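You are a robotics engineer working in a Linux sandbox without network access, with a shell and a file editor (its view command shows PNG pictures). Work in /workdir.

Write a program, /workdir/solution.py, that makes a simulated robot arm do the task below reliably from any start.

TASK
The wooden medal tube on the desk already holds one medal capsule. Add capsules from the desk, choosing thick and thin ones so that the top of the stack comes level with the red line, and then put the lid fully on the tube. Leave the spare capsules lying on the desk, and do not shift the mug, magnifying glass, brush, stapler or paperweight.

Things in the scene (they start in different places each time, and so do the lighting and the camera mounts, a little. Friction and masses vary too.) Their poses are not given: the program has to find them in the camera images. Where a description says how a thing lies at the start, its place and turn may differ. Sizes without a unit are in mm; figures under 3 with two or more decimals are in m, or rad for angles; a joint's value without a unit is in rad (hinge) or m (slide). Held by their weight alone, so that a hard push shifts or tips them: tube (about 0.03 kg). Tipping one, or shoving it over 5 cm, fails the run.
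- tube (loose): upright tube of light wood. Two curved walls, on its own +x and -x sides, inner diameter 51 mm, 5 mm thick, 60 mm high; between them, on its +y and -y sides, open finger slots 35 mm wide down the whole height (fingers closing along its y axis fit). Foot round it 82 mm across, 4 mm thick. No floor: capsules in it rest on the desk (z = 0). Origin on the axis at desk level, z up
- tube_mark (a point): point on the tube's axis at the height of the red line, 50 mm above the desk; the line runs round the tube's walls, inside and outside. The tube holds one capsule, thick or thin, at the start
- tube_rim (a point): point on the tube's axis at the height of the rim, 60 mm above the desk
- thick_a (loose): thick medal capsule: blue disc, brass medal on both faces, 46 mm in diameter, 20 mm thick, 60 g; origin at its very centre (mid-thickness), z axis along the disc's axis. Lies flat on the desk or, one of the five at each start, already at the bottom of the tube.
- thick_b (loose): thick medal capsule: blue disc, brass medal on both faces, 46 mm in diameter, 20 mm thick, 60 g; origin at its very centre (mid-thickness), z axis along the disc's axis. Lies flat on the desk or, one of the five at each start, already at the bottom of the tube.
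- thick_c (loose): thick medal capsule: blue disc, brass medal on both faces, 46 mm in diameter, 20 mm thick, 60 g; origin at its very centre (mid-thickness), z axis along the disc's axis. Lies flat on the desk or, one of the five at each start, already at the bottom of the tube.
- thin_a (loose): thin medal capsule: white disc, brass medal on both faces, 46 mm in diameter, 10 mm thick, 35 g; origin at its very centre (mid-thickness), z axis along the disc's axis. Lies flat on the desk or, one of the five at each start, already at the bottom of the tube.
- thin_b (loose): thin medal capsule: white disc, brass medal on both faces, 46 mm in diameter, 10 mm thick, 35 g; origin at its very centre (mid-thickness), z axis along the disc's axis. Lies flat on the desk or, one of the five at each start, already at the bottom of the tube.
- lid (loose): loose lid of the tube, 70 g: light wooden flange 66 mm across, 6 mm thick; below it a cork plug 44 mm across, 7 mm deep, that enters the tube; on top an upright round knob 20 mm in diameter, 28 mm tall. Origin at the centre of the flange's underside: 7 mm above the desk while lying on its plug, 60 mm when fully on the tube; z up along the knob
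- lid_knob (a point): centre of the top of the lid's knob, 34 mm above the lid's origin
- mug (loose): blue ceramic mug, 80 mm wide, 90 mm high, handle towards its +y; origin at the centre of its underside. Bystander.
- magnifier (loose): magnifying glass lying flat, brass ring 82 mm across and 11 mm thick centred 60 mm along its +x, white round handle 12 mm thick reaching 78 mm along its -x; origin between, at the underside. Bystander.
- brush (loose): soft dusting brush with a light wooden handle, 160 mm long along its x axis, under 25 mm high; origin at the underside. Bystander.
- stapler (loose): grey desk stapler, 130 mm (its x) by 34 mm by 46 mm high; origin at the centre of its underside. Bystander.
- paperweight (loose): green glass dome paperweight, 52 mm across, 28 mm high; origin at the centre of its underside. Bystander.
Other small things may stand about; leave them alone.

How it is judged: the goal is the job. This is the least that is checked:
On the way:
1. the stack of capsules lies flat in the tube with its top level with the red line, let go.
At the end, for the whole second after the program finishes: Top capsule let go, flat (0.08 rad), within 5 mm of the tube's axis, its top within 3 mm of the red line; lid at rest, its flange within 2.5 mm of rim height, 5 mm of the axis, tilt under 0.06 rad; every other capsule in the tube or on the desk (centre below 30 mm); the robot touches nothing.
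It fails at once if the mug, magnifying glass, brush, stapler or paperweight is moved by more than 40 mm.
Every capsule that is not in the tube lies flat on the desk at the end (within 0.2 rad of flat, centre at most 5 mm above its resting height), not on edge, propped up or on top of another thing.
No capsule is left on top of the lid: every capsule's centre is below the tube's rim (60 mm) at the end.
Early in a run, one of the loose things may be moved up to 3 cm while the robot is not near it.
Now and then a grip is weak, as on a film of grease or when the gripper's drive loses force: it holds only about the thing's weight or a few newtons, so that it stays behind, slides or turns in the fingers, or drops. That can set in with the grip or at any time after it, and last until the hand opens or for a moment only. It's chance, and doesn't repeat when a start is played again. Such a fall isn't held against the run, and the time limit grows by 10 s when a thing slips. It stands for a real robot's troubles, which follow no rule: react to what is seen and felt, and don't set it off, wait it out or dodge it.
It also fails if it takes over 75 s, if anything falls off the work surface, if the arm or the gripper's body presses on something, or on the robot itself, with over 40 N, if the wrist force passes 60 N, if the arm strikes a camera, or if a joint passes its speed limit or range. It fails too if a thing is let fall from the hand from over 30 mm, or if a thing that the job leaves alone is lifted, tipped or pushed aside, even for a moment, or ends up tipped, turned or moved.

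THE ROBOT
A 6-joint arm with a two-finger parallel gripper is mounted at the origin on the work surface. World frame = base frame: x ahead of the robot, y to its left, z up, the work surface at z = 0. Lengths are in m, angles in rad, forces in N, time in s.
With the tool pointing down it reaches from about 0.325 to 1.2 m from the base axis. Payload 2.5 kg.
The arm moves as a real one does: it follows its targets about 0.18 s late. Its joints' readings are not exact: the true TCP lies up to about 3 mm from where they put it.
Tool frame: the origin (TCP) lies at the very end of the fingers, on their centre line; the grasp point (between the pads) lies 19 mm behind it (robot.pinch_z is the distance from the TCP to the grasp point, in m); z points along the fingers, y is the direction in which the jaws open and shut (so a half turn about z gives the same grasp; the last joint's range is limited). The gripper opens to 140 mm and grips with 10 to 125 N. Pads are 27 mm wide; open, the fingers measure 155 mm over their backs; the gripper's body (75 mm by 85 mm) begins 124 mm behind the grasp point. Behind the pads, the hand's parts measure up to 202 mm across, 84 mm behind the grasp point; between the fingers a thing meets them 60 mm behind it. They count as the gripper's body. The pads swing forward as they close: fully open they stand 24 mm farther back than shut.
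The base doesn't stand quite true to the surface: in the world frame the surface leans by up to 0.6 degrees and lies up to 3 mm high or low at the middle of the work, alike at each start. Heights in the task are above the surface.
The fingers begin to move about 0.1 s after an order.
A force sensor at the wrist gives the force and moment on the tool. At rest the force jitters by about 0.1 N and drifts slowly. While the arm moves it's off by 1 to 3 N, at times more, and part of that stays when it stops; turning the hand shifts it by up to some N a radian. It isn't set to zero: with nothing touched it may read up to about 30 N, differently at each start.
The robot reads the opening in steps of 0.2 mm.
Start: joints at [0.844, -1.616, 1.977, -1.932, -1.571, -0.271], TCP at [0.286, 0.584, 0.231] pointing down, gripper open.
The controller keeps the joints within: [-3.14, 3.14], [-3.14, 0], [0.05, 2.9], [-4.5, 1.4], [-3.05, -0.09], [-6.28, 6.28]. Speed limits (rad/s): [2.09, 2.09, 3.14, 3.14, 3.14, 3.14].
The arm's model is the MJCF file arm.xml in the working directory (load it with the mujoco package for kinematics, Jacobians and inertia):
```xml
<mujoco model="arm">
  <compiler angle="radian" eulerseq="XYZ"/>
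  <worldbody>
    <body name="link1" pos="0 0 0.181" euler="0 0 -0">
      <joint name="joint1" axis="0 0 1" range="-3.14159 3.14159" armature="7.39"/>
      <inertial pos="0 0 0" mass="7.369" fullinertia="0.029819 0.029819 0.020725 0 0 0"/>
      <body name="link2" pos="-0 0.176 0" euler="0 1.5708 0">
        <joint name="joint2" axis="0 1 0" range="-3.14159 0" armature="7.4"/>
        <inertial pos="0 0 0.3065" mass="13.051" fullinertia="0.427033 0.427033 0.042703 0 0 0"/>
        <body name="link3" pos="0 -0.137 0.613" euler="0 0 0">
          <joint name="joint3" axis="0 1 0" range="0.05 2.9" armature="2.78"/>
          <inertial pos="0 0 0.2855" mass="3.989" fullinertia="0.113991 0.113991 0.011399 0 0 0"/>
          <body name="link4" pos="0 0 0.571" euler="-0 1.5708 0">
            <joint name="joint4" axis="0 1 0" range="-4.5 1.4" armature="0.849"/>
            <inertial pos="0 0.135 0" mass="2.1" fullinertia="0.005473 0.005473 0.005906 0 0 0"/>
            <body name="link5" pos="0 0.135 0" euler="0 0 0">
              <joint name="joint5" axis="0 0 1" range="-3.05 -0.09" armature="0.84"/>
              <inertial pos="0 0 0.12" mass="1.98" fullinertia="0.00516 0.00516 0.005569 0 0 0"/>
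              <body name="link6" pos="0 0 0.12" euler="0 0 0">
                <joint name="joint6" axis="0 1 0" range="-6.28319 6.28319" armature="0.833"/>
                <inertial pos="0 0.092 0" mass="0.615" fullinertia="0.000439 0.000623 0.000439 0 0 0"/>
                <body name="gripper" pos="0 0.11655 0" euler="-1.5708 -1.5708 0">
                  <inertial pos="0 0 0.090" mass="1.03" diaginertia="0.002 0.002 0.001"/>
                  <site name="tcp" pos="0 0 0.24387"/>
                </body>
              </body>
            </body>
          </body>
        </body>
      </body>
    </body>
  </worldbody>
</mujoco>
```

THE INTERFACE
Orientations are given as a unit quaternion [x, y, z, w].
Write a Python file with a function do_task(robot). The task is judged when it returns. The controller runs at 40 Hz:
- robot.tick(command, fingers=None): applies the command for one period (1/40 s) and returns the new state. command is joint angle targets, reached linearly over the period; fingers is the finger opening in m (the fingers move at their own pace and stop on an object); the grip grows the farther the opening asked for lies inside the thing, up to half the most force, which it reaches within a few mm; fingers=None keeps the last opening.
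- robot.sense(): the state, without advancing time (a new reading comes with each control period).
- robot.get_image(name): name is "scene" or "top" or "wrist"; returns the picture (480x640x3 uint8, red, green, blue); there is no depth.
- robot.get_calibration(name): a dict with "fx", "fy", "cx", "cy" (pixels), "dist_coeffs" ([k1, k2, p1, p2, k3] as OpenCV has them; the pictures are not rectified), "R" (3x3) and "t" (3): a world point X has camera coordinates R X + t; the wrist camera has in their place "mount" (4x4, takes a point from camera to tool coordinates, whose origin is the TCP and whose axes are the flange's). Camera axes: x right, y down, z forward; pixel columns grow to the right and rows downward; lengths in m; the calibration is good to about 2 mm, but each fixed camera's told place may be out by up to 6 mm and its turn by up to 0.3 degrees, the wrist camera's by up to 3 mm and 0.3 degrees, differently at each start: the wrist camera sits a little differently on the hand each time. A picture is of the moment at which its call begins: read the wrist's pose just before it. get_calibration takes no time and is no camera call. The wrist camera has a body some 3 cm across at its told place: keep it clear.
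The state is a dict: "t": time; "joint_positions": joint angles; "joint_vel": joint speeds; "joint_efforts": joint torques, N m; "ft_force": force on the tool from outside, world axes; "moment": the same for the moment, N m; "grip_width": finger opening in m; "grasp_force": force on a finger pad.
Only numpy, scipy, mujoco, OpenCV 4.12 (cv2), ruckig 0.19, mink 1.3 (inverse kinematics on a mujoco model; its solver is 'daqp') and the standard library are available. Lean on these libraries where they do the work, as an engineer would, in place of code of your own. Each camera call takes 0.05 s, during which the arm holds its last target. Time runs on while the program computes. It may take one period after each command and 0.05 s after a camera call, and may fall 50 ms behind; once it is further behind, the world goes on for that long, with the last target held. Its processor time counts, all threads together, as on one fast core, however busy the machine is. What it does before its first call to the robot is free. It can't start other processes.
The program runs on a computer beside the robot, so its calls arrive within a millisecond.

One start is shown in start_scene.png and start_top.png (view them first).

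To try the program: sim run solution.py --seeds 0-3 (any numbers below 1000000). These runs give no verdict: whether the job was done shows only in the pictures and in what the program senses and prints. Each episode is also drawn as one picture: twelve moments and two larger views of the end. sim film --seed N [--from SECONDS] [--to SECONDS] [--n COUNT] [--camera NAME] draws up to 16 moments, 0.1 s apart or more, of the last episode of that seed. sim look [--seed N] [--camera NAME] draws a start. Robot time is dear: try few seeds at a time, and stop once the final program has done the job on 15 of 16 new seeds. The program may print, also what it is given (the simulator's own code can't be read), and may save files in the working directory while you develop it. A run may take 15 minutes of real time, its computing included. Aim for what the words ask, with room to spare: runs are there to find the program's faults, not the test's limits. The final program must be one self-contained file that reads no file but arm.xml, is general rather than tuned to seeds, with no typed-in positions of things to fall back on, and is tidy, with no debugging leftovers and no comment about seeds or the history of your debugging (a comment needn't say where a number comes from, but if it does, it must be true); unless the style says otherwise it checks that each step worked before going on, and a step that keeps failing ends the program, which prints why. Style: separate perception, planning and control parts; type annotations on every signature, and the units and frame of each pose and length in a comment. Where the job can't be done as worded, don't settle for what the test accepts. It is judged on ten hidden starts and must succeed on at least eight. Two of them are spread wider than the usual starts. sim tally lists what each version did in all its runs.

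View /workdir/start_scene.png

View /workdir/start_top.png

```bash
cd /workdir; ls -la; cat arm.xml | head -5; sim --help; sim run --help; sim look --help; sim film --help; nproc; python -V
```

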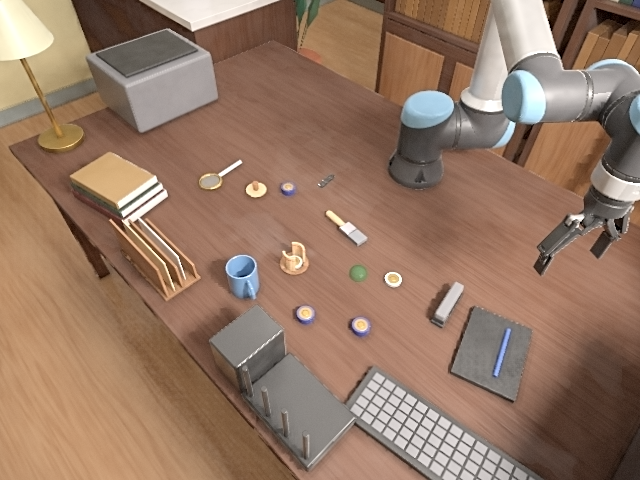

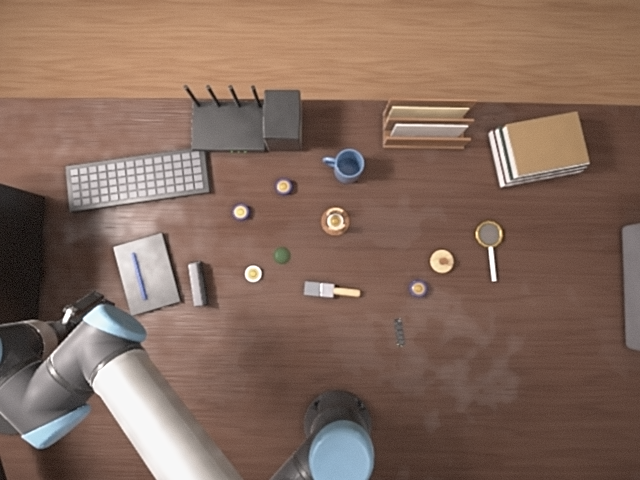

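```text
total 868
drwxr-xr-x  3 agent agent   4096 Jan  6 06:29 .
drwxr-xr-x 23 root  root    4096 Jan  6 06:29 ..
-rw-r--r--  1 agent agent   1916 Jan  1  1970 arm.xml
drwxr-xr-x  2 agent agent   4096 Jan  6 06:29 pics
-rw-r--r--  1 agent agent 448912 Jan  1  1970 start_scene.png
-rw-r--r--  1 agent agent 419353 Jan  1  1970 start_top.png
<mujoco model="arm">
  <compiler angle="radian" eulerseq="XYZ"/>
  <worldbody>
    <body name="link1" pos="0 0 0.181" euler="0 0 -0">
      <joint name="joint1" axis="0 0 1" range="-3.14159 3.14159" armature="7.39"/>
usage: sim [-h] {run,look,film,tally} ...

positional arguments:
  {run,look,film,tally}

options:
  -h, --help            show this help message and exit
usage: sim run [-h] [--seeds SEEDS] [--film] program

positional arguments:
  program

options:
  -h, --help     show this help message and exit
  --seeds SEEDS
  --film
usage: sim look [-h] [--seed SEED] [--camera CAMERA]

options:
  -h, --help       show this help message and exit
  --seed SEED
  --camera CAMERA
usage: sim film [-h] [--seed SEED] [--from START] [--to STOP] [--n N]
                [--camera CAMERA]

options:
  -h, --help       show this help message and exit
  --seed SEED
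  --from START
  --to STOP
  --n N
  --camera CAMERA
4
Python 3.13.15
```

```bash
cd /workdir; for s in 1 2 3 4 5 6; do sim look --seed $s --camera top; done; sim look --seed 1 --camera wrist; ls pics; sim tally
```

```text
picture: /workdir/pics/look_1.png
picture: /workdir/pics/look_2.png
picture: /workdir/pics/look_3.png
picture: /workdir/pics/look_4.png
picture: /workdir/pics/look_5.png
picture: /workdir/pics/look_6.png
picture: /workdir/pics/look_7.png
look_1.png
look_2.png
look_3.png
look_4.png
look_5.png
look_6.png
look_7.png
no runs yet
```

```bash
cd /workdir; python -c "
import cv2,numpy as np
I=[cv2.imread(f'pics/look_{i}.png') for i in range(1,8)]
print([i.shape for i in I])
cv2.imwrite('m.png',np.vstack([np.hstack(I[0:2]),np.hstack(I[2:4]),np.hstack(I[4:6])]))"
```

View /workdir/m.png

View /workdir/pics/look_7.png

```text
[(480, 640, 3), (480, 640, 3), (480, 640, 3), (480, 640, 3), (480, 640, 3), (480, 640, 3), (480, 640, 3)]
```

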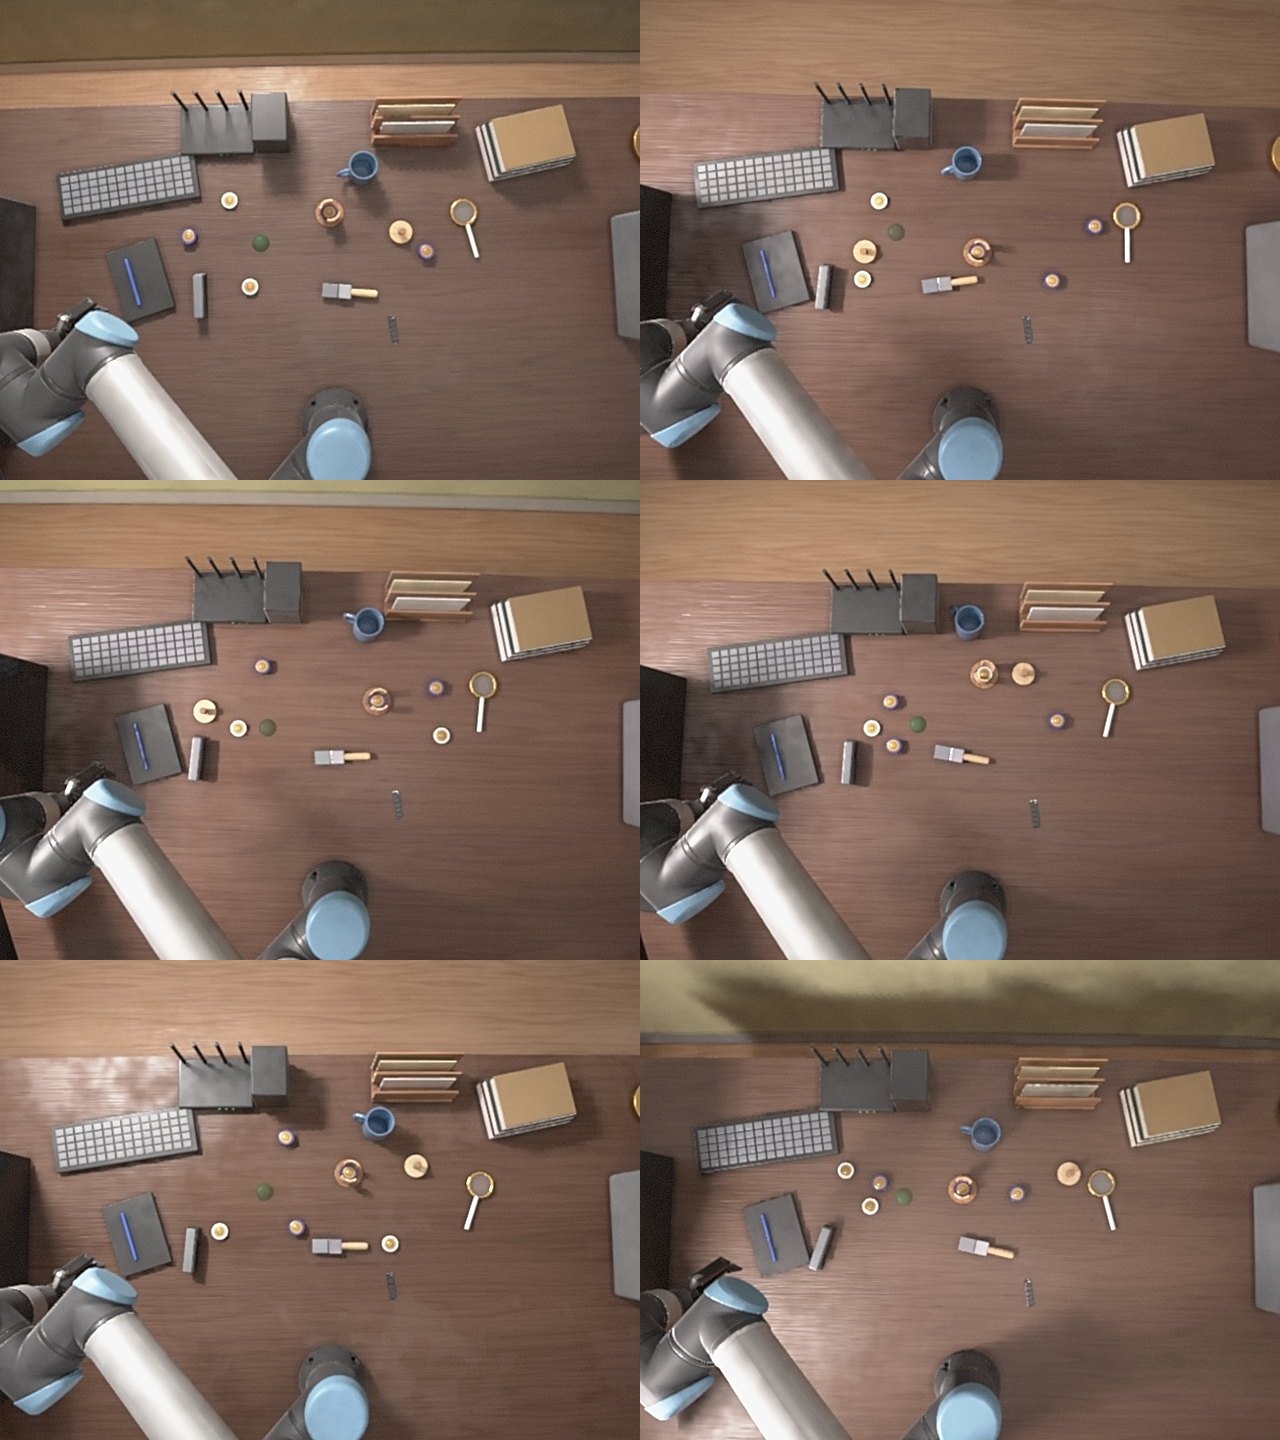

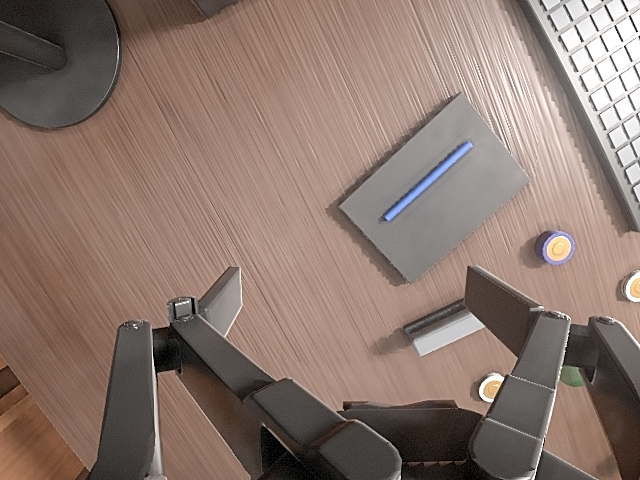

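```bash
cd /workdir; mkdir -p dev; cat > dev/p0.py <<'E'
import numpy as np, pickle
def do_task(robot):
    np.set_printoptions(precision=4,suppress=True)
    print([a for a in dir(robot) if not a.startswith('_')], robot.pinch_z)
    print(robot.sense())
    d={}
    for n in ('top','scene','wrist'):
        c=robot.get_calibration(n); print(n,c); d[n]=(c,robot.get_image(n))
    pickle.dump(d,open('/workdir/dev/p0.pkl','wb'))
E
sim run dev/p0.py --seeds 1; ls dev pics
```

```text
seed 1: ran (1.45 s)
  peaks (forces smoothed over 0.04 s; joint_speed as a share of its limit): {'wrist_N': 0.03, 'joint_speed': 0.0}
  printed:
    ['MotionError', 'get_calibration', 'get_image', 'pinch_z', 'sense', 'tick'] 0.0188
    {'t': 0.0, 'joint_positions': array([ 0.844 , -1.6163,  1.9774, -1.9319, -1.5708, -0.271 ]), 'joint_vel': array([-0.0003,  0.0004, -0.0017,  0.    ,  0.0022,  0.0017]), 'joint_efforts': array([  0.2236, -40.2904, -44.6579,  -4.2571,   0.0216,   0.0059]), 'ft_force': array([ 1.1596, -7.8814, -3.5117]), 'moment': array([-0.0794,  0.0367, -0.1013]), 'grasp_force': 0.0, 'grip_width': 0.14007999999999998}
    top {'fx': 445.51430756788164, 'fy': 445.51430756788164, 'cx': 319.18044646286705, 'cy': 242.69352626512014, 'dist_coeffs': array([-0.0277,  0.    ,  0.    ,  0.    ,  0.    ]), 'R': array([[-0.0202, -0.9998,  0.0038],
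           [-0.997 ,  0.0198, -0.0754],
           [ 0.0753, -0.0053, -0.9971]]), 't': array([0.0529, 0.5111, 1.2768])}
    scene {'fx': 460.0208097587104, 'fy': 460.0208097587104, 'cx': 322.8486946508664, 'cy': 230.43496489798736, 'dist_coeffs': array([0.0318, 0.    , 0.    , 0.    , 0.    ]), 'R': array([[-0.6985,  0.7156, -0.0017],
           [ 0.541 ,  0.5265, -0.6559],
           [-0.4684, -0.459 , -0.7549]]), 't': array([ 0.312 , -0.2673,  1.5694])}
    wrist {'fx': 339.007630218102, 'fy': 339.007630218102, 'cx': 317.9389348601392, 'cy': 240.52007776354023, 'dist_coeffs': array([-0.0558,  0.    ,  0.    ,  0.    ,  0.    ]), 'mount': array([[ 0.0002, -0.9768, -0.2141,  0.0723],
           [ 1.    ,  0.0003, -0.0004, -0.0224],
           [ 0.0005, -0.2141,  0.9768, -0.2241],
           [ 0.    ,  0.    ,  0.    ,  1.    ]])}
1 run
dev:
p0.pkl
p0.py

pics:
look_1.png
look_2.png
look_3.png
look_4.png
look_5.png
look_6.png
look_7.png
```

```bash
cd /workdir; cat > dev/lib.py <<'E'
import numpy as np, pickle, mujoco, mink, cv2
from ruckig import Ruckig, InputParameter, Trajectory, Synchronization
DT=0.025
def down(yaw):
    c,s=np.cos(yaw),np.sin(yaw); return np.array([[c,s,0],[s,-c,0],[0,0,-1.]])
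class Arm:
    def __init__(s,robot):
        s.r=robot; s.m=mujoco.MjModel.from_xml_path('arm.xml'); s.d=mujoco.MjData(s.m)
        s.cfg=mink.Configuration(s.m); s.task=mink.FrameTask('tcp','site',1.,1.)
        s.st=robot.sense(); s.q=s.st['joint_positions'].copy(); T=s.fk(s.q)
        s.p=np.r_[T[:3,3],np.arctan2(T[1,0],T[0,0])]; s.log=[]; s.shots=[]
    def fk(s,q):
        s.d.qpos[:]=q; mujoco.mj_kinematics(s.m,s.d); T=np.eye(4); T[:3,:3]=s.d.site_xmat[0].reshape(3,3); T[:3,3]=s.d.site_xpos[0]; return T
    def go(s,p,f=None):
        s.cfg.update(s.q); s.task.set_target(mink.SE3.from_rotation_and_translation(mink.SO3.from_matrix(down(p[3])),np.array(p[:3])))
        for _ in range(3): s.cfg.integrate_inplace(mink.solve_ik(s.cfg,[s.task],1.,'daqp',1e-9),1.)
        s.q=s.cfg.q.copy(); s.p=np.array(p,float); s.st=s.r.tick(s.q,f)
        s.log.append(np.r_[s.st['t'],s.p,s.fk(s.st['joint_positions'])[:3,3],s.st['ft_force'],s.st['grip_width'],s.st['grasp_force']])
    def move(s,p,v=0.5,a=1.5,f=None):
        i=InputParameter(4); i.current_position=list(s.p); i.target_position=list(p); i.max_velocity=[v]*3+[2.]; i.max_acceleration=[a]*3+[6]; i.max_jerk=[10]*3+[40]; i.synchronization=Synchronization.Phase
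        t=Trajectory(4); Ruckig(4).calculate(i,t)
        for k in np.arange(DT,t.duration+DT,DT): s.go(t.at_time(min(k,t.duration))[0],f)
    def wait(s,t,f=None):
        for _ in range(int(t/DT)): s.go(s.p,f)
    def shot(s,tag,cam='wrist'):
        st=s.r.sense(); s.shots.append(dict(tag=tag,T=s.fk(st['joint_positions']),img=s.r.get_image(cam),w=st['grip_width'],cam=cam,t=st['t']))
    def save(s,n):
        pickle.dump(dict(shots=s.shots,log=np.array(s.log),cal={c:s.r.get_calibration(c) for c in('top','scene','wrist')}),open(n,'wb'))
def topxy(c,u,v,z):
    K=np.array([[c['fx'],0,c['cx']],[0,c['fy'],c['cy']],[0,0,1]])
    n=cv2.undistortPoints(np.array([[[u,v]]],float),K,c['dist_coeffs'])[0,0]
    o=-c['R'].T@c['t']; d=c['R'].T@np.r_[n,1]; return (o+d*(z-o[2])/d[2])[:2]
E
cat > dev/p1.py <<'E'
exec(open('/workdir/dev/lib.py').read())
def do_task(robot):
    a=Arm(robot); c=robot.get_calibration('top'); print(a.p)
    a.shot('top','top'); a.shot('scene','scene')
    tube=topxy(c,329,213,.02); lid=topxy(c,400.5,232,.013); thick=topxy(c,189,236,.02); thin=topxy(c,229,200.5,.01)
    print(tube,lid,thick,thin)
    y0=0.
    a.move([*tube,.2,y0],f=.07); a.wait(.5); a.shot('tube200')
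    for y in (0,1.57,-1.57):
        a.move([*tube,.09,y]); a.wait(.5); a.shot(f'tube90_{y}')
    a.move([*lid,.12,0]);a.wait(.5); a.shot('lid120')
    a.move([*lid,.06,0]);a.wait(.5); a.shot('lid60')
    a.move([*lid,.12,0]); a.move([*thin,.12,0]);a.wait(.5); a.shot('thin120')
    a.move([*thin,.04,0]);a.wait(.5); a.shot('thin40')
    a.move([*thin,.12,0]);a.move([*thick,.12,0]);a.wait(.5); a.shot('thick120')
    a.move([*thick,.04,0],f=.075);a.wait(.5); a.shot('thick40')
    a.move([*thick,.012,0]);a.wait(.5)
    f0=a.st['ft_force'].copy()
    while a.p[2]>-.015 and a.st['ft_force'][2]-f0[2]<4: a.go(a.p-[0,0,.01*DT,0])
    z=a.fk(a.st['joint_positions'])[2,3]; print('touch',z,a.p,a.st['t'])
    a.move([*thick,z+.006,0]); a.wait(.3); a.shot('low')
    a.wait(1.,f=.035); a.shot('grip'); print(a.st)
    a.move([*thick,.09,0]); a.wait(.5); a.shot('held');print(a.st)
    a.move([*tube,.09,0]); a.wait(.5); a.shot('held_tube')
    a.move([*(tube-[.07,0]),.09,0]); a.wait(.5); a.shot('held_tube_off')
    a.save('/workdir/dev/p1.pkl')
E
sim run dev/p1.py --seeds 1
cat > dev/show.py <<'E'
import pickle,sys,cv2,numpy as np
d=pickle.load(open(sys.argv[1],'rb')); S=[s for s in d['shots'] if s['cam']=='wrist']
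I=[]
for s in S:
    i=s['img'][:,:,::-1].copy(); cv2.putText(i,s['tag'],(5,20),0,.7,(0,255,0),2); I.append(i)
while len(I)%3: I.append(0*I[0])
for k in range(0,len(I),9): cv2.imwrite(f'm{k//9}.png',np.vstack([np.hstack(I[j:j+3]) for j in range(k,min(k+9,len(I)),3)]))
E
python dev/show.py dev/p1.pkl
```

View /workdir/m0.png

View /workdir/m1.png

```text
seed 1: ran (26.25 s)
  peaks (forces smoothed over 0.04 s; joint_speed as a share of its limit): {'wrist_N': 21.3, 'joint_speed': 0.78}
  printed:
    [0.28612772 0.58365083 0.23120581 1.11500278]
    [0.59840624 0.01219406] [ 0.53920422 -0.19649185] [0.53906437 0.42153358] [0.64292472 0.30628225]
    touch 0.012700889119425712 [ 5.39064375e-001  4.21533584e-001  1.07500000e-002 -1.14807453e-141] 19.05
    {'t': 20.675, 'joint_positions': array([ 0.40655567, -1.34989089,  2.12597544, -2.34689415, -1.57079504,
            0.40656358]), 'joint_vel': array([-4.27939114e-04,  6.81657489e-04,  2.62055670e-04, -2.85976035e-05,
            4.66109666e-04,  1.19997304e-03]), 'joint_efforts': array([ 4.53418619e-01, -5.67449371e+01, -3.49602296e+01, -4.24257369e+00,
            1.64520613e-02,  1.14230604e-03]), 'ft_force': array([-0.64705921, -8.21472248, -3.63845096]), 'moment': array([-0.03443202,  0.05181034, -0.13499954]), 'grasp_force': 0.0, 'grip_width': 0.035019999999999996}
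    {'t': 21.85, 'joint_positions': array([ 0.40655915, -1.43701096,  2.07094818, -2.20479339, -1.57079141,
            0.40656253]), 'joint_vel': array([-0.00191222, -0.00263493, -0.00101758,  0.00256729, -0.00146994,
           -0.00018208]), 'joint_efforts': array([ 4.08428041e-01, -5.22525007e+01, -3.89025629e+01, -4.25316402e+00,
            1.34137024e-02,  6.85862809e-04]), 'ft_force': array([-0.48534198, -7.79460435, -3.34257255]), 'moment': array([-0.0311533 ,  0.05259804, -0.12508846]), 'grasp_force': 0.0, 'grip_width': 0.035019999999999996}
seed 1 drawn, picture: /workdir/pics/film_2_1.png
1 run
```

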